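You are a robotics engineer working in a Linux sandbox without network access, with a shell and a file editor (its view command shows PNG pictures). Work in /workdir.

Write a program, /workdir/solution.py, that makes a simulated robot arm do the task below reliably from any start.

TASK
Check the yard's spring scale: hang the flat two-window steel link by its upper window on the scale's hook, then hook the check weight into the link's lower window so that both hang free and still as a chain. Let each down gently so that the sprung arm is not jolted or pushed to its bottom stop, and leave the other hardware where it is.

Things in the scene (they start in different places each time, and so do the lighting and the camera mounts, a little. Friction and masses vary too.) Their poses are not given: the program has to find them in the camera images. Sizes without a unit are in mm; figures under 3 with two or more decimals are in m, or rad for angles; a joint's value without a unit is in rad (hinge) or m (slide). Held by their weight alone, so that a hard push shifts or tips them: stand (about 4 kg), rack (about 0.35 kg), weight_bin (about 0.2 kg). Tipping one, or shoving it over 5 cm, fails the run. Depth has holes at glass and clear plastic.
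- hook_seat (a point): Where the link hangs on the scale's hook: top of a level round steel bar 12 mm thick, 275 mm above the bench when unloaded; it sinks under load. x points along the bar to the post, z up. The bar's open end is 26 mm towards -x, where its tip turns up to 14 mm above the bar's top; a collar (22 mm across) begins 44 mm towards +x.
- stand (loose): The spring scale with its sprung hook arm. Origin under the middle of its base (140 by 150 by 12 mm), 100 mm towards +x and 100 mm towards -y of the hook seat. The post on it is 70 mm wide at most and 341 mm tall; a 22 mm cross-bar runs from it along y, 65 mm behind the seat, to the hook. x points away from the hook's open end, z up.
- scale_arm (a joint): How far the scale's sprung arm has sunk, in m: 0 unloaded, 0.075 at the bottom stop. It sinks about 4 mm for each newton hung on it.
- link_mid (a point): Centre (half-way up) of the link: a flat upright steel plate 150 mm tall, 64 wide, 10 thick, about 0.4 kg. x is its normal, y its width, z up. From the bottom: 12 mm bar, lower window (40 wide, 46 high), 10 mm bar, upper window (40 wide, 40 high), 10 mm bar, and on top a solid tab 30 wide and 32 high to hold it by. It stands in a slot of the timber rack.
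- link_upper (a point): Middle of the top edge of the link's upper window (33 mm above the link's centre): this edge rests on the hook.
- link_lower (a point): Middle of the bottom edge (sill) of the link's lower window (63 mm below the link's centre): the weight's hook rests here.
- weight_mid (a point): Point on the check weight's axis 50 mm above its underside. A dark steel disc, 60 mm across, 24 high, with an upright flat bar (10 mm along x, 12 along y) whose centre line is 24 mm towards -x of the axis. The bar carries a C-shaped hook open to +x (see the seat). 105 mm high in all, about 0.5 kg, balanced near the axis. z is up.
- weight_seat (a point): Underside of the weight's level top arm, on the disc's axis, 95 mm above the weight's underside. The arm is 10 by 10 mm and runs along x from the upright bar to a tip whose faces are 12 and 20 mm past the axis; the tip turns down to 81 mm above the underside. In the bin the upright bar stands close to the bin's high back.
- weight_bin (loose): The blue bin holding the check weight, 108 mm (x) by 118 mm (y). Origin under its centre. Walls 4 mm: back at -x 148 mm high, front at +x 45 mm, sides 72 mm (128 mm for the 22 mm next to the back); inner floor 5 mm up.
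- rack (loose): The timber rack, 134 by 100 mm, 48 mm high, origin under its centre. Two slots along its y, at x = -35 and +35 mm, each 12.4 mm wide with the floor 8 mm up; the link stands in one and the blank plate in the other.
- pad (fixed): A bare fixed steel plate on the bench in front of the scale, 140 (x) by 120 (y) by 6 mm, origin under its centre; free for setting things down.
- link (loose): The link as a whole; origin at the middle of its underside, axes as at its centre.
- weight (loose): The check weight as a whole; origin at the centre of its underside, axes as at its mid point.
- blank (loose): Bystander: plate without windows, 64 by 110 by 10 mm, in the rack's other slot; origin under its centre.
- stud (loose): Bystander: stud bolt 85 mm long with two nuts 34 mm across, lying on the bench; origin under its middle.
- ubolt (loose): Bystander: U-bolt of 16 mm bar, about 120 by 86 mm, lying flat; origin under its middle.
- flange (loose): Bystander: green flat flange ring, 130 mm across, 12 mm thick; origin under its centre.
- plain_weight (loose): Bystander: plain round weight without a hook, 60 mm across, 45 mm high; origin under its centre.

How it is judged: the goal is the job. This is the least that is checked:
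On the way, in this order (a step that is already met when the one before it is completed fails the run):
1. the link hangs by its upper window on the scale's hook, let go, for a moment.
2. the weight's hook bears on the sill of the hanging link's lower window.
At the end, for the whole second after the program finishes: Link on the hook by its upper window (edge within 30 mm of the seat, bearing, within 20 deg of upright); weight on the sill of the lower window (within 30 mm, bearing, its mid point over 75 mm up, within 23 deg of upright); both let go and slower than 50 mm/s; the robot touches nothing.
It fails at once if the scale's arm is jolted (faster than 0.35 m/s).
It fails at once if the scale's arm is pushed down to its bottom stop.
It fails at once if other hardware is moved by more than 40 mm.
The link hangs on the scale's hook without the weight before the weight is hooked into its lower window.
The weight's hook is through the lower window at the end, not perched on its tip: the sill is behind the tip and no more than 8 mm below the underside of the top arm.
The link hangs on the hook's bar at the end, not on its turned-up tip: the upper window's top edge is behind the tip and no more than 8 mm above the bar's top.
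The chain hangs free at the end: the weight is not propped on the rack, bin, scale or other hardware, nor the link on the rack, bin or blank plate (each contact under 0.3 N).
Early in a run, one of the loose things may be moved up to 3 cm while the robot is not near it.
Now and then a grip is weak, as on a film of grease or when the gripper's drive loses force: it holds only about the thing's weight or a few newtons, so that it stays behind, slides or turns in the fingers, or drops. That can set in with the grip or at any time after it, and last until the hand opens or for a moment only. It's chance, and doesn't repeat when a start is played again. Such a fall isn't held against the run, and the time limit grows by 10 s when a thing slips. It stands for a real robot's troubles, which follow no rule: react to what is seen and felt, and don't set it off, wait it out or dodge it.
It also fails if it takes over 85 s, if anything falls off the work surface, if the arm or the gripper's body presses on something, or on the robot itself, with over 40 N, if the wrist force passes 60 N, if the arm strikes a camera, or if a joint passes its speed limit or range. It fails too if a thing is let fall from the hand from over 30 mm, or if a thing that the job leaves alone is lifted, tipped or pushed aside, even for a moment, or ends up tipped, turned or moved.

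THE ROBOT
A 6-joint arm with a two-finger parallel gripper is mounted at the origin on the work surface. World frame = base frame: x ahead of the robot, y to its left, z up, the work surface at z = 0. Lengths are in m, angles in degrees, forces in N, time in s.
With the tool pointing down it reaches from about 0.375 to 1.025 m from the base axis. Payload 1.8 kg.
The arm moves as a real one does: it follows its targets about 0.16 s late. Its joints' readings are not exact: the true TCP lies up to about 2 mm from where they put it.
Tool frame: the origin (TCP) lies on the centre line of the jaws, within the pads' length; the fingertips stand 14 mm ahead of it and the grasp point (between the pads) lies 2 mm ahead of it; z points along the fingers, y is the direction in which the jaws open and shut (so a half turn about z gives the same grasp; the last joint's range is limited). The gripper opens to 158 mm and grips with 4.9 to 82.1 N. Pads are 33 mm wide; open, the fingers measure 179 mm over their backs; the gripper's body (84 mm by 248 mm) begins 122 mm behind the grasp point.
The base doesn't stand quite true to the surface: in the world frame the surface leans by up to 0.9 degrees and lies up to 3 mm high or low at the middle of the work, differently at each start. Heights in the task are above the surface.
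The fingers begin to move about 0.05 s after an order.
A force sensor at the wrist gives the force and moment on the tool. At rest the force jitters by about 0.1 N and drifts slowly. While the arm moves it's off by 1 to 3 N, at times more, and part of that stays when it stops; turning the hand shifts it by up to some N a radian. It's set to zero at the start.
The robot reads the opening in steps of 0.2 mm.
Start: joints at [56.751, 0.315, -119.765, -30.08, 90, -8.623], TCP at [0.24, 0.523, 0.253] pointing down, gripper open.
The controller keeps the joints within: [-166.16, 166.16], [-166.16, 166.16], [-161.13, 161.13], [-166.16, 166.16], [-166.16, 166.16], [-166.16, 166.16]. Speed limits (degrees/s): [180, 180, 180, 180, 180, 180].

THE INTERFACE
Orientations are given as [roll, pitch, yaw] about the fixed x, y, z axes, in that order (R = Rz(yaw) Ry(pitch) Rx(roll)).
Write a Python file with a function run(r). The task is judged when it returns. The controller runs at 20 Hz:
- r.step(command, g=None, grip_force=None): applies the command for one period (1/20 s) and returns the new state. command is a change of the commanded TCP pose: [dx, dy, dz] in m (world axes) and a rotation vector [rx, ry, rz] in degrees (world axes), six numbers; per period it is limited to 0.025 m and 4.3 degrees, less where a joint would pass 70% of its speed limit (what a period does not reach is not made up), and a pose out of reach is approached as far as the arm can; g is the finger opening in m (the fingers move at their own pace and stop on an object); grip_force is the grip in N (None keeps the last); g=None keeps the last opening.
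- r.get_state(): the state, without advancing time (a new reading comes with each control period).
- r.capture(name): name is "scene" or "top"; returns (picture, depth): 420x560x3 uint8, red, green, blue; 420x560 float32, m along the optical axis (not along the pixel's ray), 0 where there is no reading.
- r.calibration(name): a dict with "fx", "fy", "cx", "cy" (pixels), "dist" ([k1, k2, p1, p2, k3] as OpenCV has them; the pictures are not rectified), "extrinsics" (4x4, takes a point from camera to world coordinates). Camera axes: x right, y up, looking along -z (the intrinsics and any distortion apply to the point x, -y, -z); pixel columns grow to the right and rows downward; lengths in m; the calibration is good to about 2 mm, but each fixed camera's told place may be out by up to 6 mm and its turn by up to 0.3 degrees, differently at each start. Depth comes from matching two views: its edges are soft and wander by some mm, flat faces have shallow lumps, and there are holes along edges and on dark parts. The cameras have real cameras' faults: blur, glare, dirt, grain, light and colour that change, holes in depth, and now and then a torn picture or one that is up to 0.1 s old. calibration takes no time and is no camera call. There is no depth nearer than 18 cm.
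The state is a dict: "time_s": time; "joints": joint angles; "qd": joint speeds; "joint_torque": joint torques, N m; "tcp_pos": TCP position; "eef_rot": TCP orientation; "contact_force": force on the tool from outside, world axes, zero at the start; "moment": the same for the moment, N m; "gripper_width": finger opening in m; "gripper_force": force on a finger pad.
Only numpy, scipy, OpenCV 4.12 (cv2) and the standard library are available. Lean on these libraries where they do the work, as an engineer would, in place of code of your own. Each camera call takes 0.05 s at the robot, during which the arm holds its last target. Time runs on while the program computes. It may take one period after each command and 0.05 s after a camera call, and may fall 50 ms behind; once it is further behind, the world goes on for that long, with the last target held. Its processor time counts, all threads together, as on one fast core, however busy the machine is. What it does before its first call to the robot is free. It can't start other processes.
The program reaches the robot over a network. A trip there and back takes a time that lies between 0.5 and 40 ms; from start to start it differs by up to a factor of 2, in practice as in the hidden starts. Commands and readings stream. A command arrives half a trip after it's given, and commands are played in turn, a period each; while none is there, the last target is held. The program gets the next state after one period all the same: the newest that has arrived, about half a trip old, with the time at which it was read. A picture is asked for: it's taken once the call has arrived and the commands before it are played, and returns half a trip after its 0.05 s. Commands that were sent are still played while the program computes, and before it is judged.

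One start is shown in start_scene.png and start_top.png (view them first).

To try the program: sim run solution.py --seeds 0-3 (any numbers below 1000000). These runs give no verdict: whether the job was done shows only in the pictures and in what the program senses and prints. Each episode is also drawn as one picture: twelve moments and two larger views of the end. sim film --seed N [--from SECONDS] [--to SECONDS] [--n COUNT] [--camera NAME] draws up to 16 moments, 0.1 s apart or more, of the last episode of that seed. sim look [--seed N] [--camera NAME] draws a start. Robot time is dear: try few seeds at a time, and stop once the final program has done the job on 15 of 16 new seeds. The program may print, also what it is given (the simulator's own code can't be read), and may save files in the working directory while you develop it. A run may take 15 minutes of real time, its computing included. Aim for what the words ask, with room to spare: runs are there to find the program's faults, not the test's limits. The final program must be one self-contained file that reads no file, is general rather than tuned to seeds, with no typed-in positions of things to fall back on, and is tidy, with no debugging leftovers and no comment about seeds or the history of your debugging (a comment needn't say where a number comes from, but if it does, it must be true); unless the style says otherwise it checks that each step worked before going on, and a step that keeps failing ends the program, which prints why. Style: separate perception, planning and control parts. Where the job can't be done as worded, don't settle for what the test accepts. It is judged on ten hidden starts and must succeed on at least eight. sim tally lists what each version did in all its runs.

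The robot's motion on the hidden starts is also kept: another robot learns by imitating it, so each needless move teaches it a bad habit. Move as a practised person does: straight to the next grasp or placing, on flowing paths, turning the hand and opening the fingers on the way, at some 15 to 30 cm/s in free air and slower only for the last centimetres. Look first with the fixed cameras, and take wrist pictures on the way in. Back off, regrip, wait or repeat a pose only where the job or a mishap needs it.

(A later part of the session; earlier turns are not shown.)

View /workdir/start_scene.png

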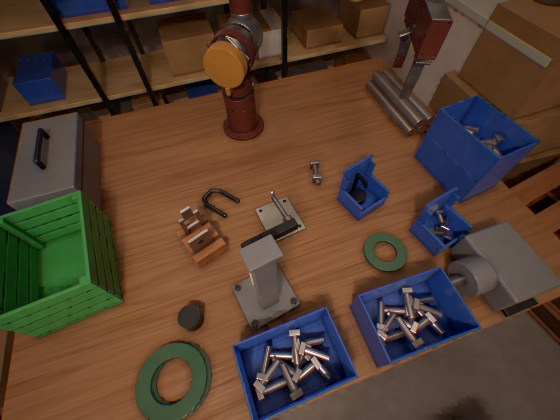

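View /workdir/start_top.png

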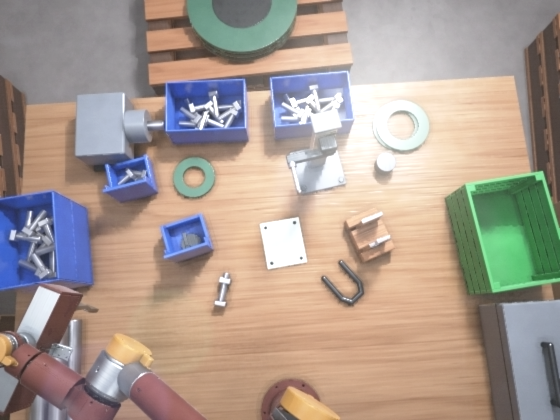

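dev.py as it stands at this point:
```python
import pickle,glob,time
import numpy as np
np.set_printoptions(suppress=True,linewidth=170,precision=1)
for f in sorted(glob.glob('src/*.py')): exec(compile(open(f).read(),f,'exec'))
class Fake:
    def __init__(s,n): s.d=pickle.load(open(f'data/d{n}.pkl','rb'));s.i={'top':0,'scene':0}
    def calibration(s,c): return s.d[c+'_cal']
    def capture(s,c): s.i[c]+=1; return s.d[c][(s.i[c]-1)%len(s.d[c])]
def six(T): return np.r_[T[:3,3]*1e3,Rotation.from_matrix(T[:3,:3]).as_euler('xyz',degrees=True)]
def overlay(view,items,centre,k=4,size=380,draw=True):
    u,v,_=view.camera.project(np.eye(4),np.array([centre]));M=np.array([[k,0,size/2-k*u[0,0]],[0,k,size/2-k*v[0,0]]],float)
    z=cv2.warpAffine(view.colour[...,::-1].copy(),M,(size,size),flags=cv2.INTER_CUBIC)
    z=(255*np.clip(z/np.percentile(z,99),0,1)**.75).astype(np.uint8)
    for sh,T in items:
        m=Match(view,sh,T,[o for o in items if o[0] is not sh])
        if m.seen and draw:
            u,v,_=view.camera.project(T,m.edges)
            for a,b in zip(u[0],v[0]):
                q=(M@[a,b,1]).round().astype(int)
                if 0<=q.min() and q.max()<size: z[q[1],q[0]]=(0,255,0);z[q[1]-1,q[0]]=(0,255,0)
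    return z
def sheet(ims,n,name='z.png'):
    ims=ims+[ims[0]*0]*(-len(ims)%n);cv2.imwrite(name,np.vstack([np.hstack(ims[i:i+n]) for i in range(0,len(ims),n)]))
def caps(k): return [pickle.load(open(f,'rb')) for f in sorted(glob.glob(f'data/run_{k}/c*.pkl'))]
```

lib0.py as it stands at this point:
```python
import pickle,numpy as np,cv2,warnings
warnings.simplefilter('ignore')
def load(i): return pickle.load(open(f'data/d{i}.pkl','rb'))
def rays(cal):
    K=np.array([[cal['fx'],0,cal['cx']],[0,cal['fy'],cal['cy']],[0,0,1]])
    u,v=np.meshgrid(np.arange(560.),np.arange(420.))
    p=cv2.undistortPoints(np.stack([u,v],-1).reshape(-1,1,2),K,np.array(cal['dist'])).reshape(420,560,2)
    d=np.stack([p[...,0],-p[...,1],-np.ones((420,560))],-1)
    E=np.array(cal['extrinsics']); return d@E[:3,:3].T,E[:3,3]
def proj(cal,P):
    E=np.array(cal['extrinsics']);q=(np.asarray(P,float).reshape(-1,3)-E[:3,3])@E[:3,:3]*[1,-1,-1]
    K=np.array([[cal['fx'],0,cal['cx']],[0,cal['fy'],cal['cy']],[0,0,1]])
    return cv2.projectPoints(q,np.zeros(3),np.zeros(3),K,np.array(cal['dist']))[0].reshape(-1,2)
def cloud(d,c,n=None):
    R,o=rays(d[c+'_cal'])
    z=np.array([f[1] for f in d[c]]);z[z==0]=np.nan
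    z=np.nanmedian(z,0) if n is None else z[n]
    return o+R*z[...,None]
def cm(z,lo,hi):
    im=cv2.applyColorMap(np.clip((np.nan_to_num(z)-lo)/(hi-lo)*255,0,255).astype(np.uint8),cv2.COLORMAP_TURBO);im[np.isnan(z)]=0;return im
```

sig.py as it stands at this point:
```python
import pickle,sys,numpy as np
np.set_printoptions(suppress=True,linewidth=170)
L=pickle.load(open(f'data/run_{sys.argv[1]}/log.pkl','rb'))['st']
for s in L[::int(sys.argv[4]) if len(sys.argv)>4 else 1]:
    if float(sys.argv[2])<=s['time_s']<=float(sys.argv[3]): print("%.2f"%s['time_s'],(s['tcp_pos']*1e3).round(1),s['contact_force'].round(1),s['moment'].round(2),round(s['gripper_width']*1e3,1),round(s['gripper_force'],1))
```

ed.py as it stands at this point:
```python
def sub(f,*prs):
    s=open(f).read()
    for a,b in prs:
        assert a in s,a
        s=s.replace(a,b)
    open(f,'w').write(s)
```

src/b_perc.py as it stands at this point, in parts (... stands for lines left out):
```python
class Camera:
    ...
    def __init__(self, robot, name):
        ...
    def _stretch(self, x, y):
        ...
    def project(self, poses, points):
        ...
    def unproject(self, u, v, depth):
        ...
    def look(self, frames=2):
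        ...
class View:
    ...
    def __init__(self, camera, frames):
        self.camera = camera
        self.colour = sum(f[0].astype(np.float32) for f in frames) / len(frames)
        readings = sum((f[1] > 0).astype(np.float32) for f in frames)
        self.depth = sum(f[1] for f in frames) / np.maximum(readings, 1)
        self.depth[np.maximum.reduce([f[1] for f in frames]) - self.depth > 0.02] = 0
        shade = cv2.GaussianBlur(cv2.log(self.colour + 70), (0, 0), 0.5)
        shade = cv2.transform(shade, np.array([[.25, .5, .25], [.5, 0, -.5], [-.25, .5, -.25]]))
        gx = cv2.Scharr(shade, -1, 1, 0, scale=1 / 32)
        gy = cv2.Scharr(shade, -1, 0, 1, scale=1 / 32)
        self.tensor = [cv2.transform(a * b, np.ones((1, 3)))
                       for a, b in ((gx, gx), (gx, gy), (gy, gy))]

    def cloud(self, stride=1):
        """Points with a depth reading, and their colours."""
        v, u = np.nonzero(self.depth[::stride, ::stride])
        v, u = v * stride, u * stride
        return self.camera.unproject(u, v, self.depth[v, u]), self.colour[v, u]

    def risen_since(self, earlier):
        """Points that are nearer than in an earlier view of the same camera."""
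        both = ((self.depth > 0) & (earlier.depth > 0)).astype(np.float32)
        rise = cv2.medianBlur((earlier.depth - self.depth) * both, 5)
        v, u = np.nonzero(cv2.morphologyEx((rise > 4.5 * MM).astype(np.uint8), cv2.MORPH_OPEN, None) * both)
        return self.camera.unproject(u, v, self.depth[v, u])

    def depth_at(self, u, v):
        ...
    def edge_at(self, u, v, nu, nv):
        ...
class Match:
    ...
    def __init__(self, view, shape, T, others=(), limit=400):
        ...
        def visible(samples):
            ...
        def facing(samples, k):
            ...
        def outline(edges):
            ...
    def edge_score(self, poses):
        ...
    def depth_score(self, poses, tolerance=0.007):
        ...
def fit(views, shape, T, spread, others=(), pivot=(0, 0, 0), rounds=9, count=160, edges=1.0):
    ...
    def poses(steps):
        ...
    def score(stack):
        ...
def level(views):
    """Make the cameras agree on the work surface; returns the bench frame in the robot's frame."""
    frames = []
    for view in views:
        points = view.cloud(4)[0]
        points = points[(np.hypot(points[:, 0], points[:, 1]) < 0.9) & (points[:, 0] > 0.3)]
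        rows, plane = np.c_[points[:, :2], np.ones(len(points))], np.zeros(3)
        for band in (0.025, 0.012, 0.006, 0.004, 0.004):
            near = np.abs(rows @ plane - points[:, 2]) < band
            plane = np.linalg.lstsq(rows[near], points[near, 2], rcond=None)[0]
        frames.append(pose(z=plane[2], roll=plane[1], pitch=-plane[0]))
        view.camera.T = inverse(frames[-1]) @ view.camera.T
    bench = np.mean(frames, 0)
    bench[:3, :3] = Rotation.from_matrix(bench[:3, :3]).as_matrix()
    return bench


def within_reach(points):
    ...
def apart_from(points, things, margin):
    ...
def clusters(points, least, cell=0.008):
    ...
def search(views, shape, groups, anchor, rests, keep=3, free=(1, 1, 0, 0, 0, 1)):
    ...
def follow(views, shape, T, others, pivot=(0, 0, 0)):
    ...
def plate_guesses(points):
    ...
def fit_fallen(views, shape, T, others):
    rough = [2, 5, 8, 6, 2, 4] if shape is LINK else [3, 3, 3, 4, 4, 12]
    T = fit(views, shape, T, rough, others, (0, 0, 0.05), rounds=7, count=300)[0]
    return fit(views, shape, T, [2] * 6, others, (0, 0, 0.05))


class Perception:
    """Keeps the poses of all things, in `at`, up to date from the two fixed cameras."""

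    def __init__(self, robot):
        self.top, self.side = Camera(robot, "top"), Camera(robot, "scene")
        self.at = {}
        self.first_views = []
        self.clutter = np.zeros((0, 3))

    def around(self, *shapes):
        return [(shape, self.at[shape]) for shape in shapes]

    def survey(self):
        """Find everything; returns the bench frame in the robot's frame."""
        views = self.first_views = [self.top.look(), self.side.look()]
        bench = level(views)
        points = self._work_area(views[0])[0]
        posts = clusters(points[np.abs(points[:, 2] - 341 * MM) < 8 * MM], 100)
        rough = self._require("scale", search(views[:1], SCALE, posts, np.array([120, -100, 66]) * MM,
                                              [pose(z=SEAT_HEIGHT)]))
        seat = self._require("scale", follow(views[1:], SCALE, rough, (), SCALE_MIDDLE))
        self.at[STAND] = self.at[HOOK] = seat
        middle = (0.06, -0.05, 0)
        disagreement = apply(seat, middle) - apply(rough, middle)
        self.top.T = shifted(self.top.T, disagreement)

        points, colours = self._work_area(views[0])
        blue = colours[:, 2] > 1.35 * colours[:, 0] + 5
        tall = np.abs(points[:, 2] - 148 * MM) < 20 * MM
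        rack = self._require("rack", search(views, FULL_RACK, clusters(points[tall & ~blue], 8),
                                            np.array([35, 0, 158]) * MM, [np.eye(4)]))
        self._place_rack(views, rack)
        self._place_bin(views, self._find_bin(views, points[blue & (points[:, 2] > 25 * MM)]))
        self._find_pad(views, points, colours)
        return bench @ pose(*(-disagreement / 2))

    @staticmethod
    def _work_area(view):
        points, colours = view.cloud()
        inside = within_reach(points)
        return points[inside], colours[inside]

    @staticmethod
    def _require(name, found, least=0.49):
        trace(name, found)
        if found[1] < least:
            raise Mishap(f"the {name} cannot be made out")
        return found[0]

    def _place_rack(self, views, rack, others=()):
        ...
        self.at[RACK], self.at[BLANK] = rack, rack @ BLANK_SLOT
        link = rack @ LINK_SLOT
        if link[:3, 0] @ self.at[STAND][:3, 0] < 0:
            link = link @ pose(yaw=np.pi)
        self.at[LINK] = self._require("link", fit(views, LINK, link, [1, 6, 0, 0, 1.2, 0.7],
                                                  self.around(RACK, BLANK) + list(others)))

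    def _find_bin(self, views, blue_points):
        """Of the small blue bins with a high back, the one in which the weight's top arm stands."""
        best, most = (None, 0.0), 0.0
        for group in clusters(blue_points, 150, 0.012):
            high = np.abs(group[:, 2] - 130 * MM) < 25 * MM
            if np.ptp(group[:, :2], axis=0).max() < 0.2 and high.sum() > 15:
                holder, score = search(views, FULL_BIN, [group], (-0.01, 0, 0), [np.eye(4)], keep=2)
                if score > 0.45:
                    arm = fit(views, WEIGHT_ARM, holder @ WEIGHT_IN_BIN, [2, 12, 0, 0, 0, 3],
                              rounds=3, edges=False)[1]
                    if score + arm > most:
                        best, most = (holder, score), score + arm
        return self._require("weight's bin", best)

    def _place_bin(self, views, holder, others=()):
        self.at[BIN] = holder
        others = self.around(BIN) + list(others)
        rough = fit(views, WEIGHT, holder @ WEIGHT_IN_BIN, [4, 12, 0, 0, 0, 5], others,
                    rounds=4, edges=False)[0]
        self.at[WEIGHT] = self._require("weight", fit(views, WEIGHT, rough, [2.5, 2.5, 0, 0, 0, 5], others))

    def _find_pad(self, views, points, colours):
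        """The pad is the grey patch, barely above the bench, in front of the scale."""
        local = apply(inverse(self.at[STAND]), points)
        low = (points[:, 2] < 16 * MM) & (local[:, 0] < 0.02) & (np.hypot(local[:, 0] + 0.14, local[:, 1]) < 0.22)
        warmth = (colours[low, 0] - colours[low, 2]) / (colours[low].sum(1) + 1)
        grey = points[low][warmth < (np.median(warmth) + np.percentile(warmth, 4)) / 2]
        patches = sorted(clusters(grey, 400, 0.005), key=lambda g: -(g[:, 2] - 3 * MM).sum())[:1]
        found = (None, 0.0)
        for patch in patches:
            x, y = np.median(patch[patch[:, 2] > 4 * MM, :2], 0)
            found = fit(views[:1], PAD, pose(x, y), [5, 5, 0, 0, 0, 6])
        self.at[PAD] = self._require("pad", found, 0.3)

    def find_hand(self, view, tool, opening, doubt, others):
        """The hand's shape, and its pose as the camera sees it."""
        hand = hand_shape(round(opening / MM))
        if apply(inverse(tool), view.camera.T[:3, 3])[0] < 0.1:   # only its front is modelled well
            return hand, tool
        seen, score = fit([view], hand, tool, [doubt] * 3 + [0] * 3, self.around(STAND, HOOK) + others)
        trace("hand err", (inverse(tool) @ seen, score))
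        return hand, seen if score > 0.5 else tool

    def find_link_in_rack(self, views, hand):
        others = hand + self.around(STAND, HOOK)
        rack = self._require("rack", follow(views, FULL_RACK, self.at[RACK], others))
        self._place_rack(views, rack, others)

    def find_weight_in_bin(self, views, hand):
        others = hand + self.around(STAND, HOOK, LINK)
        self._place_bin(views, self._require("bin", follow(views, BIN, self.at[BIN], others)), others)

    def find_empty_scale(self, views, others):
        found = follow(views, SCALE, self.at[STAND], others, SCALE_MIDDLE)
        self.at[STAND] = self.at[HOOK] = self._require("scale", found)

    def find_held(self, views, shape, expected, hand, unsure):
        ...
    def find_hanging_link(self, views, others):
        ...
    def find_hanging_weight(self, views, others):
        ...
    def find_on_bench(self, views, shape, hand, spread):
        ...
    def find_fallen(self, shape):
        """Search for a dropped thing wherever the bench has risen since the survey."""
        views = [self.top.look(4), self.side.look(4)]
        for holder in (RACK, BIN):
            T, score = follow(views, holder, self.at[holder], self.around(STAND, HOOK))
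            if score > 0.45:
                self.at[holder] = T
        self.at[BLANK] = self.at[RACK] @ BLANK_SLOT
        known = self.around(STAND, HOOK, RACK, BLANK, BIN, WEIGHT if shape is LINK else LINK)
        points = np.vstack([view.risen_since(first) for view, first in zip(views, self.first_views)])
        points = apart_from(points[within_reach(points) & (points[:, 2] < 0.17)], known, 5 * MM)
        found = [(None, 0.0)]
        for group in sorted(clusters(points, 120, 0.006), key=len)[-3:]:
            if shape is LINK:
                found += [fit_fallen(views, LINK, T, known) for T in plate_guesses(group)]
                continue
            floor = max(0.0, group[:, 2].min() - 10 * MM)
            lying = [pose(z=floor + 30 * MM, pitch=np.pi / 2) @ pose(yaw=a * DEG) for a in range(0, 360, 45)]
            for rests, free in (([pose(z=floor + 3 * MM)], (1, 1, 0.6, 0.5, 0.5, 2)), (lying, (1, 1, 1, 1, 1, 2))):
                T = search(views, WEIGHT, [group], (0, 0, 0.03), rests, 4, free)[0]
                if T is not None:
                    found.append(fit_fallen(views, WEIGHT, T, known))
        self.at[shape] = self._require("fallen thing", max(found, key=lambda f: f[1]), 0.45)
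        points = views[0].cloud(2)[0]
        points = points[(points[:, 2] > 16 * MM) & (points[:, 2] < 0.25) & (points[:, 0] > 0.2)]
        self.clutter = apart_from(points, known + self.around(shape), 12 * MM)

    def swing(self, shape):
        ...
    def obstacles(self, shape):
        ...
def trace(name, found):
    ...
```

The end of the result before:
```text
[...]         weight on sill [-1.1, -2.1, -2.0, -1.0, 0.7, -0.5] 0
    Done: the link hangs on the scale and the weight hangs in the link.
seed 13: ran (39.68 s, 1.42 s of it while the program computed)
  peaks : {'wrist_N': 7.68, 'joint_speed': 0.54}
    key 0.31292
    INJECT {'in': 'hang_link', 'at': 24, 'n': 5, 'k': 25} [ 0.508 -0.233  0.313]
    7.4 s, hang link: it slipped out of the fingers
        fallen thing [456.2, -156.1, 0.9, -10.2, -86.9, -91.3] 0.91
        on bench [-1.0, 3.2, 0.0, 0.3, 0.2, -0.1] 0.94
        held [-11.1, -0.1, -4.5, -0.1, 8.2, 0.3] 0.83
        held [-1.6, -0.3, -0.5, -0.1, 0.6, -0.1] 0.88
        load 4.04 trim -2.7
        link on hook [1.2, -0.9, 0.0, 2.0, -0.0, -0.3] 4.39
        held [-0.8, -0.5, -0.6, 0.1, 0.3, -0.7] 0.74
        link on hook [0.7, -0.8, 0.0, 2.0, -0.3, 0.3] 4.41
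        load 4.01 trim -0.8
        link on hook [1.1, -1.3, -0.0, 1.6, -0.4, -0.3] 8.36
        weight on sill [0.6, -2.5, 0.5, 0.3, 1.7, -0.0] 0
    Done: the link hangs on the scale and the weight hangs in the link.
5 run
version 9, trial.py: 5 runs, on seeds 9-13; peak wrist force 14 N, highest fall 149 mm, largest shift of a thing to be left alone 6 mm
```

```bash
cd /workdir; cat >> dev.py <<'E'
class Replay:
    def __init__(s,k): s.C=caps(k);s.L=pickle.load(open(f'data/run_{k}/log.pkl','rb'));s.i=0
    def calibration(s,c): return s.L['cal'][c]
    def capture(s,c): s.i+=1; assert s.C[s.i-1][0]==c; return s.C[s.i-1][2]
E
cat > t8.py <<'E'
from dev import *
from lib0 import cm
r=Replay('0.28108');p=Perception(r)
try:p.survey()
except Mishap: pass
ims=[]
for v in p.first_views:
    vv,u=np.mgrid[:420,:560];z=v.camera.unproject(u,vv,v.depth)[...,2];z[v.depth==0]=np.nan
    ims+=[v.colour[...,::-1].astype(np.uint8),cm(z,0,.36)]
for k in ('0.30544','0.28726'):
    ims.append(cv2.resize(caps(k)[-1][2][0][120:330,140:420,::-1],None,fx=2,fy=2))
sheet(ims,2)
E
python3 t8.py; python3 sig.py 0.30544 14.9 17.6; python3 sig.py 0.27064 17.7 20
```

View /workdir/z.png

```text
    scale [626.3, 19.1, 275.0, 0.0, 0.0, -14.5] 0.4
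14.90 [ 483.2 -241.5  258.2] [-0.7 -1.  -4.8] [-0.03  0.05  0.02] 9.7 60.0
14.95 [ 486.7 -232.1  260.3] [ 1.5 -1.1 -5.1] [-0.24 -0.25  0.01] 9.7 60.0
15.00 [ 489.3 -221.4  260.9] [ 2.1  0.5 -4.2] [-0.27 -0.15  0.02] 9.7 60.0
15.05 [ 491.2 -209.3  259.6] [ 0.9  1.7 -6.1] [-0.07 -0.1   0.01] 9.7 60.0
15.10 [ 492.8 -196.8  257.7] [-0.3  1.1 -8. ] [ 0.08 -0.04  0.  ] 9.7 60.0
15.15 [ 494.6 -184.7  256.2] [ 0.8 -0.6 -5. ] [-0.01 -0.04  0.01] 9.7 60.0
15.20 [ 496.6 -172.8  255.2] [-1.1 -0.1 -6.4] [-0.06 -0.07  0.02] 9.7 60.0
15.25 [ 498.7 -160.6  254.1] [-0.1 -0.7 -6.7] [ 0.01 -0.04  0.02] 9.7 60.0
15.30 [ 501.  -148.5  253. ] [ 0.6 -0.4 -6.5] [-0.   -0.08 -0.  ] 9.7 60.0
15.35 [ 503.4 -136.8  252.1] [-1.3 -0.5 -8. ] [-0.02 -0.07  0.01] 9.7 60.0
15.40 [ 505.9 -125.   251.1] [-0.7 -1.1 -7.4] [-0.08 -0.13  0.  ] 9.7 60.0
15.45 [ 508.2 -113.   250.1] [-0.3 -1.1 -9. ] [ 0.01 -0.13  0.01] 9.7 60.0
15.50 [ 510.9 -101.2  250.1] [-2.5  0.3 -2.5] [-0.01  0.04  0.03] 11.1 0.0
15.55 [515.3 -90.  252.3] [-0.9  0.3  0.5] [-0.04 -0.05  0.04] 12.2 0.0
15.60 [518.8 -78.4 252.9] [-0.  -0.6  3.9] [-0.01 -0.11  0.02] 12.5 0.0
15.65 [520.6 -66.2 251.1] [-1.3 -0.1  1. ] [0.02 0.01 0.01] 12.5 0.0
15.70 [522.5 -54.4 249.3] [ 1.   4.2 -1.2] [ 0.52 -0.17  0.01] 12.7 0.0
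15.75 [522.7 -50.4 248.9] [-0.3  7.2 -0.6] [ 0.82 -0.06  0.01] 9.3 0.0
15.80 [522.7 -56.6 249.9] [-0.4 -0.7  1. ] [-0.02 -0.07 -0.01] 3.2 0.0
15.85 [522.1 -63.8 251. ] [-0.4 -0.9  0.9] [-0.05 -0.03  0.  ] 5.7 0.0
15.90 [520.9 -70.9 252.4] [-1.1 -4.   0.2] [-0.32  0.07  0.02] 16.5 0.0
15.95 [520.8 -74.3 253.6] [-0.  -1.1  0.6] [-0.11 -0.05  0.03] 26.5 0.0
16.00 [520.4 -76.3 254.1] [-0.6 -0.1  0.3] [-0.05  0.02  0.01] 30.1 0.0
16.05 [520.  -77.6 254.1] [-0.4 -1.1  0.4] [-0.1  -0.05  0.02] 31.3 0.0
16.10 [519.7 -78.  254.1] [ 0.1 -0.2 -0.1] [-0.06 -0.05  0.01] 31.7 0.0
16.15 [519.4 -78.1 253.8] [ 0.5 -1.1  1.3] [-0.13 -0.09  0.01] 31.9 0.0
16.20 [518.8 -76.8 251.9] [-0.2 -0.9  0.7] [-0.06 -0.06  0.01] 32.0 0.0
16.25 [517.4 -74.9 248.6] [ 1.2 -0.2  0.5] [-0.02 -0.03  0.02] 32.0 0.0
16.30 [515.8 -72.9 244.9] [-0.2 -0.7  0.6] [-0.07  0.01  0.  ] 32.0 0.0
16.35 [514.2 -70.2 240.8] [ 0.6 -0.7 -0.4] [-0.03  0.04  0.02] 32.0 0.0
16.40 [512.5 -67.5 236.5] [1.  1.9 0.5] [-0.02  0.06 -0.  ] 32.0 0.0
16.45 [510.7 -64.7 231.9] [-0.1  1.2  0.1] [-0.06  0.11  0.01] 32.0 0.0
16.50 [509.  -61.8 227.4] [-0.4 -0.3  0.1] [-0.04  0.14  0.01] 32.0 0.0
16.55 [507.3 -59.  222.8] [ 0.6 -1.3 -0.6] [-0.04  0.19  0.  ] 32.0 0.0
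16.60 [505.7 -56.2 218.2] [ 0.9 -0.2 -0.4] [-0.04  0.15  0.01] 32.0 0.0
16.65 [503.8 -53.5 213.7] [-0.1 -0.8 -0.7] [-0.07  0.26  0.  ] 32.0 0.0
16.70 [502.5 -50.3 210.1] [-0.2 -0.1 -0.6] [-0.08  0.31  0.  ] 32.0 0.0
16.75 [501.5 -47.  206.4] [-0.8 -0.2 -0.2] [-0.03  0.26  0.01] 32.0 0.0
16.80 [499.9 -44.1 202. ] [-0.7 -0.9  0.6] [-0.11  0.35 -0.01] 32.0 0.0
16.85 [498.3 -40.7 197.4] [ 0.1 -0.5  0.3] [-0.04  0.37  0.01] 32.0 0.0
16.90 [496.8 -37.5 193. ] [-0.5 -0.9 -0.4] [-0.08  0.39 -0.  ] 32.0 0.0
16.95 [495.4 -34.3 188.6] [-1.3 -0.3 -1.5] [-0.07  0.42  0.02] 32.0 0.0
17.00 [494.  -31.  184.1] [-1.1 -1.  -1.6] [-0.05  0.44  0.01] 32.0 0.0
17.05 [492.6 -27.8 179.7] [-1.7 -0.9 -0.9] [-0.09  0.47  0.02] 32.0 0.0
17.10 [491.3 -24.6 175.2] [-0.  -0.4 -0. ] [-0.08  0.52  0.01] 32.0 0.0
17.15 [489.9 -21.3 170.7] [ 0.6 -0.3  0.6] [-0.06  0.52  0.01] 32.0 0.0
17.20 [488.6 -18.1 166.2] [-1.3 -0.6  0.5] [-0.1   0.56 -0.01] 32.0 0.0
17.25 [487.3 -14.8 161.6] [-0.4  0.4 -0.2] [-0.09  0.59 -0.01] 32.0 0.0
17.30 [485.8 -11.6 156.9] [ 0.1 -2.4 -0.4] [-0.09  0.63  0.01] 32.0 0.0
17.35 [484.1  -8.7 152.1] [-1.1 -1.9 -0.8] [-0.09  0.69  0.02] 32.0 0.0
17.40 [482.3  -6.1 147.7] [-0.6 -0.3 -0.8] [-0.06  0.76  0.03] 32.0 0.0
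17.45 [481.   -4.3 144.7] [-1.2 -0.4 -0.2] [-0.08  0.76  0.03] 32.0 0.0
17.50 [480.5  -2.8 142.9] [-0.5 -0.3 -0.4] [-0.06  0.73  0.04] 32.0 0.0
17.55 [480.   -2.1 141.6] [-0.5 -1.  -0.6] [-0.08  0.78  0.02] 32.0 0.0
17.60 [479.9  -1.5 141.4] [-0.5 -1.  -0.2] [-0.11  0.71  0.01] 32.0 0.0
17.72 [466.5 265.9 105.8] [-2.5 -2.7 -9.8] [-0.3   0.36  0.01] 9.7 59.9
17.77 [467.  266.5 112. ] [-3.8 -0.7 -9.5] [0.07 0.24 0.  ] 9.7 59.9
17.82 [469.3 266.7 120.7] [-1.3 -1.7 -7.7] [ 0.06 -0.07  0.  ] 9.7 59.9
17.87 [471.4 266.2 130.2] [-1.2 -0.3 -7. ] [-0.03 -0.18  0.02] 9.7 59.9
17.92 [472.5 265.8 140.3] [-0.7 -1.  -5.1] [-0.08 -0.04  0.02] 9.7 59.9
17.97 [473.6 265.5 151.2] [ 1.2 -0.4 -4.6] [0.02 0.03 0.02] 9.7 59.9
18.02 [475.1 265.  162.8] [ 0.8 -0.2 -6.4] [-0.04 -0.03 -0.  ] 9.7 59.9
18.07 [476.7 264.4 174.9] [-0.9 -0.2 -6.2] [-0.12 -0.12  0.04] 9.7 59.9
18.12 [477.7 264.3 187.1] [-0.8 -2.7 -6. ] [-0.11  0.03  0.01] 9.8 48.0
18.17 [478.3 264.1 199.2] [ 0.9 -1.3 -6.4] [-0.06 -0.09  0.01] 9.7 82.0
18.22 [479.7 264.4 210.4] [-0.6 -1.8 -0.1] [-0.38  0.44 -0.01] 9.7 82.0
18.27 [482.9 266.1 216.2] [3.6 1.1 3.7] [ 0.24 -0.87  0.03] 9.7 82.0
18.32 [483.1 266.3 211.9] [3.5 2.4 0.8] [ 0.56 -0.67  0.01] 9.7 82.0
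18.37 [479.5 264.  200.4] [ 3.  1. -6.] [-0.21 -0.39  0.03] 9.7 82.0
18.42 [473.7 261.9 188.3] [ -1.7  -1.1 -11.1] [-0.2   0.33  0.  ] 9.7 82.0
18.47 [470.3 261.4 181. ] [ -4.   -0.6 -10.7] [-0.35  0.81  0.01] 9.7 82.0
18.52 [472.1 262.3 178.7] [-1.9  0.3 -8.1] [0.08 0.39 0.  ] 9.7 82.0
18.57 [476.5 263.1 178. ] [ 0.3 -0.7 -2.9] [-0.06 -0.33  0.02] 9.7 82.0
18.62 [479.2 263.9 175. ] [ 1.2 -1.1 -2.2] [-0.06 -0.48  0.02] 9.7 82.0
18.67 [478.9 264.6 168.1] [ 0.9  0.7 -4.3] [ 0.09 -0.27  0.01] 9.7 82.0
18.72 [476.8 264.6 158.4] [ 0.5  1.2 -4.7] [-0.02 -0.01  0.  ] 9.7 82.0
18.77 [474.4 264.3 148.3] [-0.7  0.5 -6.3] [-0.1   0.09 -0.01] 9.7 82.0
18.82 [472.7 264.3 139.5] [-0.9  0.9 -6.5] [-0.11  0.12  0.01] 9.7 82.0
18.87 [471.8 264.6 132.6] [-0.3  0.6 -7.6] [0.   0.09 0.01] 9.7 82.0
18.92 [471.6 264.9 127.5] [-0.6 -0.1 -6.5] [ 0.02  0.05 -0.  ] 9.7 82.0
18.97 [472.  264.9 123.9] [ 0.3  0.3 -6.8] [-0.1   0.01 -0.  ] 9.7 82.0
19.02 [472.4 265.3 121.1] [-0.2 -0.4 -6.4] [-0.14 -0.06 -0.01] 9.7 82.0
19.07 [472.6 266.2 118.8] [-0.   0.4 -5.9] [ 0.03 -0.03  0.  ] 9.7 82.0
19.12 [472.6 266.8 116.4] [-0.5  0.1 -5.3] [ 0.02 -0.03  0.01] 9.7 82.0
19.17 [472.4 267.  113.8] [-0.6  0.4 -6.5] [-0.07 -0.01  0.01] 9.7 82.0
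19.22 [472.  267.2 111. ] [-0.4  0.9 -5.5] [-0.05  0.    0.  ] 9.7 82.0
19.27 [471.6 267.5 108.3] [-0.3 -0.3 -7. ] [-0.03  0.03  0.01] 9.7 82.0
19.32 [471.9 267.8 106.4] [-1.9 -1.4  7.3] [-0.46  1.16  0.  ] 9.7 82.0
19.37 [473.3 268.7 106.5] [-1.8 -1.1  7.4] [-0.36  1.    0.04] 9.7 82.0
19.42 [474.3 269.3 106.4] [-3.4 -1.6 12.2] [-0.67  1.86  0.05] 9.7 82.0
19.47 [474.5 269.4 106.4] [-4.8 -2.3 13.7] [-0.82  2.21  0.06] 9.7 82.1
19.52 [474.8 269.7 106.4] [-4.4 -1.8 12.6] [-0.74  1.96  0.05] 9.7 82.1
19.57 [474.8 269.7 106.4] [-4.6 -2.2 13.3] [-0.77  2.07  0.07] 9.7 82.1
19.62 [474.8 269.8 106.4] [-4.7 -2.1 13.3] [-0.84  2.11  0.06] 9.7 82.1
19.67 [474.8 269.8 106.4] [-4.7 -2.3 13.2] [-0.82  2.13  0.06] 9.7 82.1
19.72 [474.8 269.8 106.4] [-4.7 -2.2 13.2] [-0.83  2.11  0.04] 9.7 82.1
19.77 [474.8 269.8 106.4] [-4.7 -2.3 13.1] [-0.84  2.12  0.03] 9.7 82.1
19.82 [474.8 269.8 106.4] [-4.6 -2.3 13.2] [-0.85  2.13  0.05] 9.7 82.1
19.87 [474.8 269.8 106.4] [-4.7 -2.2 13.2] [-0.85  2.12  0.06] 9.7 82.1
19.92 [474.8 269.8 106.4] [-4.7 -2.2 13.1] [-0.85  2.11  0.05] 9.7 82.1
19.97 [474.8 269.8 106.4] [-4.7 -2.3 13.3] [-0.85  2.11  0.04] 9.7 82.1
```

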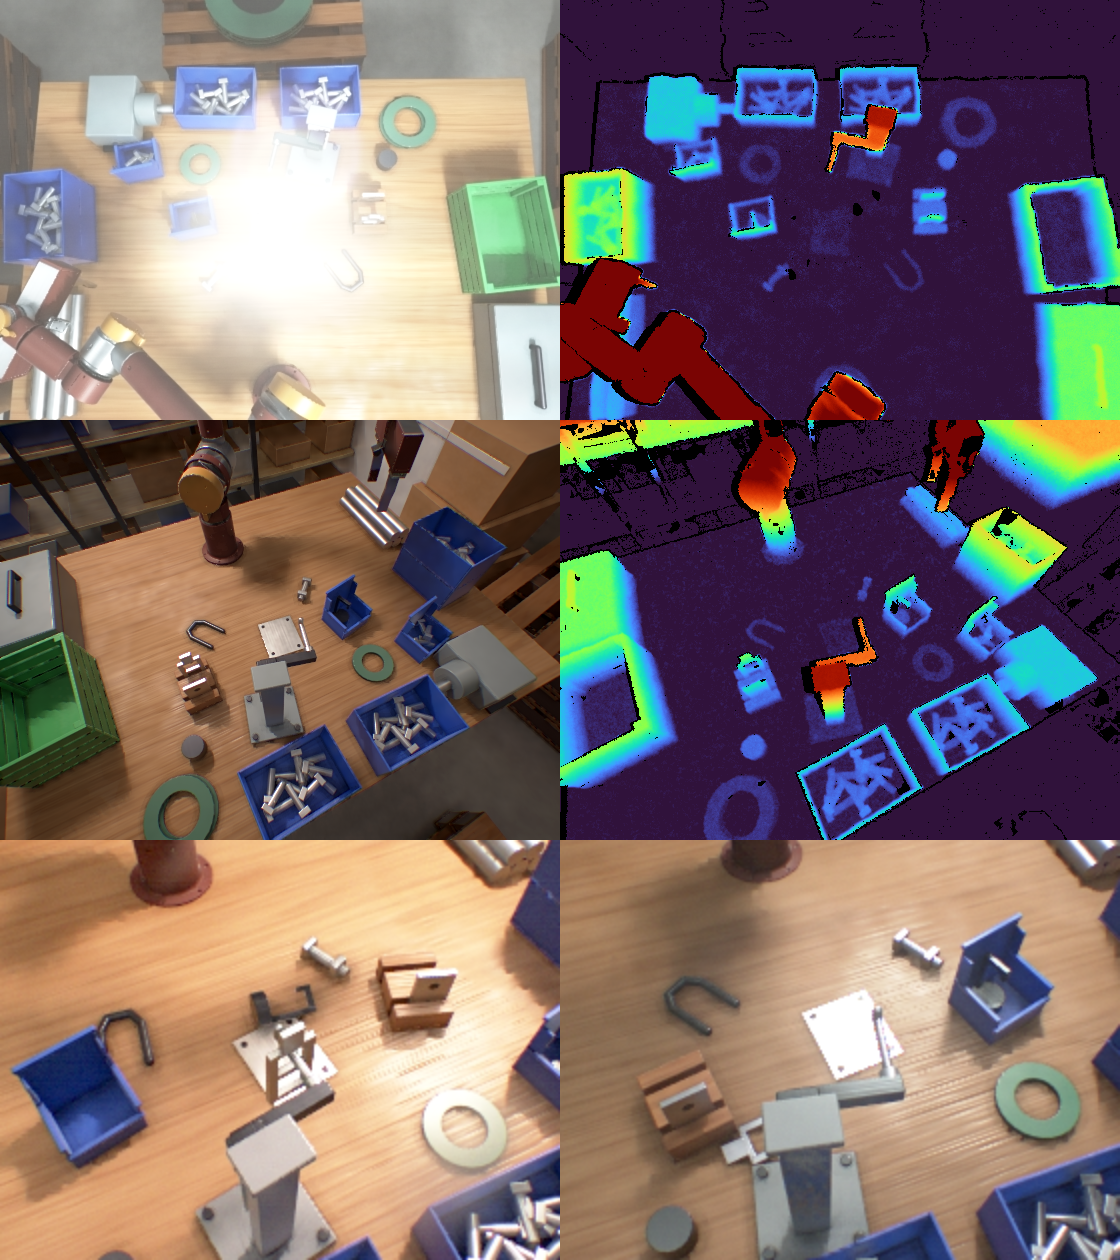

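```bash
cd /workdir; python3 - <<'E'
from ed import sub
s=open('src/b_perc.py').read()
a=s.index("        shade = cv2.GaussianBlur(cv2.log");b=s.index("    def risen_since")
s=s[:a]+'''        glare = self._glare()
        veil = 235 * glare[..., None]
        shade = cv2.log(np.maximum(self.colour - veil, 0) * (255 / (255 - veil)) + 70)
        shade = cv2.transform(shade, np.array([[.25, .5, .25], [.5, 0, -.5], [-.25, .5, -.25]]))
        gx, gy = self._slopes(shade, 0.5)
        dx, dy = self._slopes(np.where(self.depth > 0, self.depth, cv2.dilate(self.depth, np.ones((5, 5)))), 1.0)
        steep = np.hypot(dx, dy)   # where glare hides the edges, steps in depth stand in for them
        gain = 0.15 * np.clip(4 * glare - 3, 0, 1) * steep / (cv2.dilate(steep, np.ones((5, 5))) + 0.003) ** 2
        dx, dy = dx * gain, dy * gain
        self.tensor = [cv2.transform(a * b, np.ones((1, 3))) + c
                       for a, b, c in ((gx, gx, dx * dx), (gx, gy, dx * dy), (gy, gy, dy * dy))]

    def _glare(self):
        """0 where something dark is near, 1 where the picture is washed out."""
        small = cv2.resize(self.colour, None, fx=0.25, fy=0.25, interpolation=cv2.INTER_AREA).min(2)
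        darkest = cv2.blur(cv2.erode(small, np.ones((7, 7))), (5, 5))
        return cv2.resize(np.clip((darkest - 100) / 150, 0, 1), self.depth.shape[::-1])

    @staticmethod
    def _slopes(image, blur):
        image = cv2.GaussianBlur(image, (0, 0), blur)
        return cv2.Scharr(image, -1, 1, 0, scale=1 / 32), cv2.Scharr(image, -1, 0, 1, scale=1 / 32)

    def cloud(self, stride=1):
        v, u = np.nonzero(self.depth[::stride, ::stride])
        v, u = v * stride, u * stride
        return self.camera.unproject(u, v, self.depth[v, u])

'''+s[b:]
s=s.replace("cloud(4)[0]","cloud(4)").replace("cloud(2)[0]","cloud(2)")
s=s.replace("        points = self._work_area(views[0])[0]\n","        points = views[0].cloud()\n        points = points[within_reach(points)]\n")
s=s.replace("[pose(z=SEAT_HEIGHT)]))","[pose(z=SEAT_HEIGHT)]), 0.33)").replace("(), SCALE_MIDDLE))","(), SCALE_MIDDLE), 0.4)")
a=s.index("        points, colours = self._work_area(views[0])");b=s.index("    @staticmethod\n    def _require")
s=s[:a]+'''        points = points + disagreement
        tabs, bins = [], []
        for group in clusters(points[points[:, 2] > 36 * MM], 120):
            height = group[:, 2]
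            if np.ptp(group[:, :2], axis=0).max() < 0.22 and 0.115 < np.sort(height)[-8] < 0.175:
                if np.mean(np.abs(height - 48 * MM) < 6 * MM) > 0.42:   # mostly the rack's flat top
                    tabs.append(group[np.argsort(height)[-25:]])
                else:
                    bins.append(group)
        rack = search(views, FULL_RACK, tabs, apply(LINK_SLOT, (0, 0, 0.15)), [np.eye(4)])
        self._place_rack(views, self._require("rack", rack, 0.4))
        self._place_bin(views, self._find_bin(views, bins))
        self._find_pad(views, points)
        return bench @ pose(*(-disagreement / 2))

'''+s[b:]
a=s.index("    def _find_bin");b=s.index("    def _place_bin")
s=s[:a]+'''    def _find_bin(self, views, groups):
        """Of the small bins with a high back, the one in which the weight's top arm stands."""
        best, most = (None, 0.0), 0.0
        for group in groups:
            holder, score = search(views, FULL_BIN, [group], (-0.012, 0, 0), [np.eye(4)], keep=2)
            if score > 0.4:
                arm = fit(views, WEIGHT_ARM, holder @ WEIGHT_IN_BIN, [2, 12, 0, 0, 0, 3], rounds=3, edges=False)[1]
                if arm > most:
                    best, most = (holder, score), arm
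        return self._require("weight's bin", best, 0.4)

'''+s[b:]
a=s.index("    def _find_pad");b=s.index("    def find_hand")
s=s[:a]+'''    def _find_pad(self, views, points):
        """The pad is the broad patch, barely above the bench, in front of the scale."""
        x, y, _ = apply(inverse(self.at[STAND]), points).T
        height = np.where(points[:, 2] < 13 * MM, np.minimum(points[:, 2], 8 * MM), 0)
        xs, ys = np.arange(-0.34, 0.02, 0.005), np.arange(-0.22, 0.22, 0.005)
        total = ndimage.uniform_filter(np.histogram2d(x, y, (xs, ys), weights=height)[0], (28, 24), mode="constant")
        i, j = np.unravel_index(total.argmax(), total.shape)
        middle = apply(self.at[STAND], (xs[i], ys[j], -SEAT_HEIGHT))
        found = [fit(views, PAD, pose(*middle, yaw=yaw * DEG), [4, 4, 0, 0, 0, 4], self.around(STAND, HOOK), rounds=6)
                 for yaw in (-6, 6)]
        self.at[PAD] = self._require("pad", max(found, key=lambda f: f[1]), 0.3)

'''+s[b:]
s=s.replace('follow(views, FULL_RACK, self.at[RACK], others))','follow(views, FULL_RACK, self.at[RACK], others), 0.4)').replace('self._require("scale", found)','self._require("scale", found, 0.4)').replace('self.at[BIN], others)), others)','self.at[BIN], others), 0.4), others)').replace("seen if score > 0.5 else","seen if score > 0.42 else")
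open('src/b_perc.py','w').write(s)
E
cat >> dev.py <<'E'
def glare(img,u,v,amp=1.5,sg=85):
    y,x=np.mgrid[:420,:560];g=amp*np.exp(-((x-u)**2+(y-v)**2)/2/sg**2*1.6)+.12*np.exp(-((x-u)**2+(y-v)**2)/2/170**2)
    return (255*np.clip((img/255.)**2.2+g[...,None],0,1)**(1/2.2)).astype(np.uint8)
E
cat > t9.py <<'E'
from dev import *
import dev,sys,os
sc=[]
dev.trace=lambda n,f:sc.append('%s %.2f'%(n[:4],f[1]))
for k in sorted(d[4:] for d in os.listdir('data') if d.startswith('run_')):
    ref=None
    for mode in (None,'top','scene','sceneL','sceneR'):
        r=Replay(k);sc.clear()
        if mode:
            uv={'top':(280,200),'scene':(280,200),'sceneL':(200,210),'sceneR':(360,180)}[mode]
            r.C=[(c,s,(glare(o[0],*uv),o[1]) if mode.startswith(c) else o) for c,s,o in r.C[:6]]
        p=Perception(r);t=time.process_time()
        try:
            B=p.survey();t=time.process_time()-t;H=np.eye(4)
            if r.C[4][0]=='scene':
                v=p.side.look();s=[s for s in r.L['st'] if s['time_s']>r.C[5][1]['time_s']][0];T=inverse(B)@pose(*s['tcp_pos'],*np.radians(s['eef_rot']))
                h=p.find_hand(v,T,s['gripper_width'],5,p.around(LINK));H=h[1];p.find_empty_scale([v],[h]);p.find_link_in_rack([v],[h]);p.find_weight_in_bin([v],[h])
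        except Mishap as m: print(k,mode,'FAIL',m,sc);continue
        res=[six(p.at[s])[[0,1,5]] for s in (STAND,LINK,WEIGHT,PAD)]+[six(H)[:3]]
        if ref is None: ref=res;print(k,round(t,2),' '.join(sc))
        else: print('    ',mode,*[a-b for a,b in zip(res,ref)],min(sc,key=lambda x:x[-4:]))
E
OMP_NUM_THREADS=1 python3 t9.py
```

```text
0.25245 0.45 scal 0.87 scal 0.76 rack 0.68 link 0.72 weig 0.75 weig 0.68 pad 0.96 hand 0.74 scal 0.77 rack 0.61 link 0.66 bin 0.79 weig 0.69
     top [ 0.2  0.  -0.1] [-0.   0.  -0.1] [-0.  0. -0.] [-0.   0.1 -0.1] [ 0.  0. -0.] scal 0.60
0.25245 scene FAIL the link cannot be made out ['scal 0.87', 'scal 0.59', 'rack 0.57', 'link 0.57', 'weig 0.63', 'weig 0.58', 'pad 0.75', 'hand 0.54', 'scal 0.61', 'rack 0.42', 'link 0.43']
0.25245 sceneL FAIL the weight cannot be made out ['scal 0.87', 'scal 0.62', 'rack 0.64', 'link 0.70', 'weig 0.65', 'weig 0.58', 'pad 0.86', 'hand 0.64', 'scal 0.64', 'rack 0.55', 'link 0.63', 'bin 0.61', 'weig 0.47']
0.25245 sceneR FAIL the link cannot be made out ['scal 0.87', 'scal 0.61', 'rack 0.59', 'link 0.63', 'weig 0.67', 'weig 0.63', 'pad 0.84', 'hand 0.58', 'scal 0.61', 'rack 0.45', 'link 0.48']
0.27027 0.47 scal 0.84 scal 0.96 rack 0.78 link 0.76 weig 0.79 weig 0.78 pad 0.96 hand 0.88 scal 0.94 rack 0.82 link 0.84 bin 0.91 weig 0.86
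     top [ 0.5 -0.2 -0.1] [-0.  -0.  -0.1] [ 0. -0.  0.] [ 0.  -0.4 -0.4] [ 0.  -0.1  0. ] scal 0.62
     scene [-0.  -1.2  0.1] [-0.6  0.5  0.9] [-0.6 -0.2  1.8] [-0.2 -0.7  0. ] [ 0.  -0.1  0.1] weig 0.52
     sceneL [ 0.5  0.1 -0.1] [-0.  0.  0.] [-0.6  0.9 -1.2] [ 0.1 -0.1  0.4] [-0. -0.  0.] weig 0.57
     sceneR [-0.3 -0.5  0.1] [-0.6  0.2  0.9] [-0.3 -0.3  1.2] [-0.3 -0.1 -0.1] [-0.6 -3.1 -0.8] rack 0.55
0.27064 0.49 scal 0.86 scal 0.86 rack 0.73 link 0.71 weig 0.76 weig 0.67 pad 0.98 hand 0.94 scal 0.86 rack 0.76 link 0.83 bin 0.84 weig 0.62
     top [ 0.1  0.1 -0.1] [-0.1  0.   0. ] [-0.  -0.1 -0.2] [-0.3 -0.4  0.2] [-0. -0. -0.] weig 0.58
     scene [ 0.2 -1.4 -0.2] [-0.1  0.   0. ] [ 1.1 -0.3  1. ] [-0.4 -0.7 -0.1] [-0.1 -0.1 -0. ] weig 0.52
0.27064 sceneL FAIL the weight cannot be made out ['scal 0.86', 'scal 0.75', 'rack 0.64', 'link 0.63', 'weig 0.71', 'weig 0.59', 'pad 0.71', 'hand 0.71', 'scal 0.76', 'rack 0.56', 'link 0.64', 'bin 0.77', 'weig 0.49']
     sceneR [-1.2 -1.8  0.6] [-0.1  0.  -0. ] [ 1.1 -0.3  1. ] [-0.1 -0.3  0.1] [-0.1 -0.1 -0. ] weig 0.55
0.27722 0.48 scal 0.80 scal 0.89 rack 0.70 link 0.71 weig 0.50 weig 0.70 pad 0.94 hand 0.84 scal 0.88 rack 0.78 link 0.80 bin 0.89 weig 0.85
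     top [-0. -0.  0.] [-0.  -0.  -0.1] [ 0.  0. -0.] [0.4 0.3 0.9] [ 0. -0.  0.] weig 0.44
0.27722 scene FAIL the weight's bin cannot be made out ['scal 0.80', 'scal 0.70', 'rack 0.61', 'link 0.60', 'weig 0.00']
     sceneL [ 0.6 -0.3 -0.1] [-0.  0. -0.] [0.3 0.1 1.7] [-0.1  0.   0.1] [ 0.  -0.1  0.1] weig 0.40
     sceneR [-0.6 -0.6  0.3] [0.8 0.  0.2] [ 0.   0.  -0.1] [-0.6 -0.9 -0.2] [-0.8 -2.3  1.2] weig 0.42
0.28049 0.47 scal 0.79 scal 0.89 rack 0.78 link 0.80 weig 0.78 weig 0.77 pad 1.02 hand 0.85 scal 0.88 rack 0.87 link 0.89 bin 0.78 weig 0.67
     top [ 0.  0. -0.] [-0.   0.   0.1] [ 1.  -0.1 -0.5] [-1.3  0.4  0.2] [ 0. -0.  0.] scal 0.58
0.28049 scene FAIL the weight cannot be made out ['scal 0.79', 'scal 0.63', 'rack 0.66', 'link 0.71', 'weig 0.64', 'weig 0.57', 'pad 0.76', 'hand 0.67', 'scal 0.63', 'rack 0.61', 'link 0.67', 'bin 0.51', 'weig 0.31']
0.28049 sceneL FAIL the weight cannot be made out ['scal 0.79', 'scal 0.77', 'rack 0.69', 'link 0.75', 'weig 0.61', 'weig 0.61', 'pad 0.83', 'hand 0.73', 'scal 0.76', 'rack 0.70', 'link 0.79', 'bin 0.45', 'weig 0.46']
0.28049 sceneR FAIL the weight cannot be made out ['scal 0.79', 'scal 0.72', 'rack 0.62', 'link 0.65', 'weig 0.67', 'weig 0.58', 'pad 0.93', 'hand 0.52', 'scal 0.69', 'rack 0.54', 'link 0.56', 'bin 0.57', 'weig 0.31']
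0.28108 0.48 scal 0.65 scal 0.92 rack 0.69 link 0.73 weig 0.67 weig 0.59 pad 0.70
     top [ 0.  0. -0.] [ 0.6  0.6 -0.5] [-0.1  0.2 -0.1] [ 0.3 -0.1  1.4] [0. 0. 0.] scal 0.63
0.28108 scene FAIL the weight cannot be made out ['scal 0.65', 'scal 0.65', 'rack 0.60', 'link 0.65', 'weig 0.52', 'weig 0.43']
0.28108 sceneL FAIL the weight cannot be made out ['scal 0.65', 'scal 0.71', 'rack 0.57', 'link 0.59', 'weig 0.54', 'weig 0.40']
0.28108 sceneR FAIL the weight cannot be made out ['scal 0.65', 'scal 0.73', 'rack 0.62', 'link 0.68', 'weig 0.53', 'weig 0.46']
0.28184 0.49 scal 0.85 scal 0.91 rack 0.76 link 0.72 weig 0.81 weig 0.73 pad 0.96 hand 0.88 scal 0.92 rack 0.79 link 0.78 bin 0.90 weig 0.90
     top [-0.1  0.   0. ] [0. 0. 0.] [-0.   0.  -0.1] [0.8 0.  0.2] [-0. -0. -0.] scal 0.59
     scene [-0.5 -2.4  0.7] [ 0.5  0.4 -1. ] [-0.   0.3 -0.6] [-0.3 -2.5  0.3] [ 0. -0.  0.] weig 0.54
     sceneL [ 1.2 -0.7 -0.2] [0.  0.1 0. ] [-0.6  0.2  0.5] [ 0.6 -0.6  0.7] [0.  0.1 0. ] weig 0.57
     sceneR [ 0.2 -0.6  0.2] [ 0.4  0.3 -0.9] [-0.   0.1 -0.2] [-0.2 -0.2 -0.1] [ 0.2 -0.9  0. ] rack 0.56
0.28412 0.47 scal 0.73 scal 0.94 rack 0.74 link 0.71 weig 0.75 weig 0.66 pad 0.99 hand 0.81 scal 0.91 rack 0.80 link 0.81 bin 0.96 weig 0.95
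0.28412 top FAIL the link cannot be made out ['scal 0.58', 'scal 0.94', 'rack 0.54', 'link 0.49']
     scene [-1.3 -3.4  1.1] [-0.8  0.2  0.8] [ 0.  -0.  -0.1] [ 0.5 -0.8 -0.4] [ 0.  -0.7  0.2] weig 0.55
0.28412 sceneL FAIL the weight cannot be made out ['scal 0.73', 'scal 0.84', 'rack 0.70', 'link 0.67', 'weig 0.56', 'weig 0.42']
     sceneR [-1.1 -2.7  0.8] [ 0.6 -0.2 -0.4] [-0.1 -0.1  0.4] [-0.3 -0.6 -0.4] [-0.6 -3.6 -0.7] rack 0.56
0.28703 0.52 scal 0.79 scal 0.85 rack 0.72 link 0.69 weig 0.71 weig 0.70 pad 0.96 hand 0.86 scal 0.85 rack 0.68 link 0.68 bin 0.86 weig 0.70
     top [-0. -0.  0.] [ 0.1 -0.  -0. ] [ 0.  0. -0.] [ 0.5 -0.8 -0.4] [-0.   0.1 -0.1] weig 0.54
     scene [-1.  -3.1  1. ] [ 0.8  0.1 -0.6] [ 0.   0.1 -2. ] [ 0.1 -2.2 -0.6] [ 0.2  0.  -0.3] rack 0.52
     sceneL [-0.  -0.1  0. ] [ 0.   0.  -0.1] [ 0.1  0.3 -2.1] [0.2 0.4 0.5] [ 0.   0.1 -0. ] rack 0.61
     sceneR [-1.7 -2.   0.9] [ 1.1 -0.3  0.4] [-0.1 -0.  -1.4] [-0.2 -1.7 -0.3] [-0.3 -1.9  0.7] rack 0.50
0.28726 0.51 scal 0.81 scal 0.88 rack 0.72 link 0.75 weig 0.75 weig 0.71 pad 0.97 hand 0.84 scal 0.85 rack 0.68 link 0.76 bin 0.90 weig 0.76
     top [ 0.  0. -0.] [-0.  -0.1 -0. ] [-0.1  0.  -0.1] [ 0.1 -0.1  0. ] [-0.1  0.1 -0.1] scal 0.58
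     scene [-0.5 -2.7  1.2] [-0.6 -0.6  0. ] [ 1.5 -0.8  0.2] [ 1.  -3.8 -1.5] [-0.1 -0.   0.1] rack 0.53
     sceneL [ 1.2 -0.8 -0. ] [-1.  -1.1 -0.5] [ 0.1 -0.1 -0.1] [-0.1  0.  -0.1] [ 0.  -0.6  0.3] rack 0.54
     sceneR [-1.8 -2.   1.1] [-0.6 -0.   0. ] [ 2.  -1.1  0.2] [-0.4 -0.5  0.1] [ 0.  -0.   0.1] weig 0.57
0.29386 0.5 scal 0.78 scal 0.82 rack 0.66 link 0.72 weig 0.72 weig 0.62 pad 0.94 hand 0.89 scal 0.79 rack 0.68 link 0.73 bin 0.85 weig 0.73
0.29386 top FAIL the weight cannot be made out ['scal 0.62', 'scal 0.79', 'rack 0.56', 'link 0.60', 'weig 0.58', 'weig 0.47']
     scene [-1.6 -4.4  1.2] [ 0.1 -0.1  0.4] [-0.   0.5  1.2] [ 0.2 -1.2  1.3] [-0.3  0.1  0.4] rack 0.53
     sceneL [-0.8 -0.2  0.1] [-0.2 -0.1 -0.1] [0. 0. 0.] [0.7 0.6 0.7] [-0.2 -0.5  0.1] weig 0.54
     sceneR [-1.7 -3.5  1.3] [-0.1  0.  -0. ] [ 1.6 -0.6 -0.7] [-0.4 -0.9  0.5] [ 0.  -0.   0.1] weig 0.57
0.30439 0.47 scal 0.81 scal 0.87 rack 0.66 link 0.61 weig 0.76 weig 0.75 pad 0.97 hand 0.91 scal 0.88 rack 0.71 link 0.70 bin 0.90 weig 0.85
     top [-0. -0.  0.] [ 0. -0.  0.] [-0.  -0.   0.2] [ 0.2  0.1 -0.2] [ 0. -0.  0.] link 0.53
     scene [-0.4 -2.1  0.3] [ 0.2  0.1 -0. ] [ 0.3  0.6 -0.3] [ 0.2 -1.6  0.5] [ 0. -0.  0.] rack 0.53
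     sceneL [-0.  0. -0.] [-0.1  0.   0. ] [-0.5 -0.2  1.1] [-0.5 -0.2 -0.6] [ 0.  0. -0.] link 0.53
     sceneR [-1.5 -1.7  0.8] [ 1.1 -0.4  0.6] [ 0.2  0.2 -0.1] [-0.7 -0.4  0.5] [-0.5 -2.8 -0.2] rack 0.54
0.30544 0.47 scal 0.76 scal 0.88 rack 0.73 link 0.69 weig 0.71 weig 0.79 pad 0.89 hand 0.92 scal 0.89 rack 0.86 link 0.85 bin 0.88 weig 0.86
     top [ 0.2 -0.1 -0.1] [-0.1 -0.1  0. ] [-0.  0. -0.] [1.3 0.1 0.1] [ 0. -0.  0.] scal 0.57
0.30544 scene FAIL the weight cannot be made out ['scal 0.76', 'scal 0.73', 'rack 0.61', 'link 0.60', 'weig 0.60', 'weig 0.59', 'pad 0.64', 'hand 0.73', 'scal 0.76', 'rack 0.58', 'link 0.53', 'bin 0.70', 'weig 0.47']
     sceneL [-0.4 -0.3  0.1] [-0.1 -0.1  0. ] [1.9 0.2 1.8] [ 0.1 -0.5 -1. ] [0.1 0.1 0.1] weig 0.55
     sceneR [ 0.2  0.5 -0.2] [-0.1 -0.  -0. ] [-0.1  0.  -0.9] [ 0.6 -0.9 -1.3] [-0.2 -0.3  0.1] rack 0.54
0.31292 0.52 scal 0.78 scal 0.87 rack 0.71 link 0.73 weig 0.72 weig 0.76 pad 1.01 hand 0.93 scal 0.90 rack 0.76 link 0.84 bin 0.91 weig 0.87
     top [-0.1  0.   0. ] [-0.  0. -0.] [ 0.  0. -0.] [-0.2  0.1  0.2] [-0.  0. -0.] scal 0.60
0.31292 scene FAIL the weight cannot be made out ['scal 0.78', 'scal 0.66', 'rack 0.65', 'link 0.66', 'weig 0.58', 'weig 0.52', 'pad 0.74', 'hand 0.79', 'scal 0.70', 'rack 0.64', 'link 0.70', 'bin 0.65', 'weig 0.44']
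     sceneL [ 0.2  0.  -0.1] [-0.3  0.1 -0.5] [ 0.6 -1.4 -0.7] [ 0.  -0.   0.2] [-0.4 -0.8  0. ] rack 0.53
0.31292 sceneR FAIL the weight cannot be made out ['scal 0.78', 'scal 0.76', 'rack 0.67', 'link 0.69', 'weig 0.55', 'weig 0.54', 'pad 0.89', 'hand 0.84', 'scal 0.82', 'rack 0.67', 'link 0.76', 'bin 0.59', 'weig 0.48']
```

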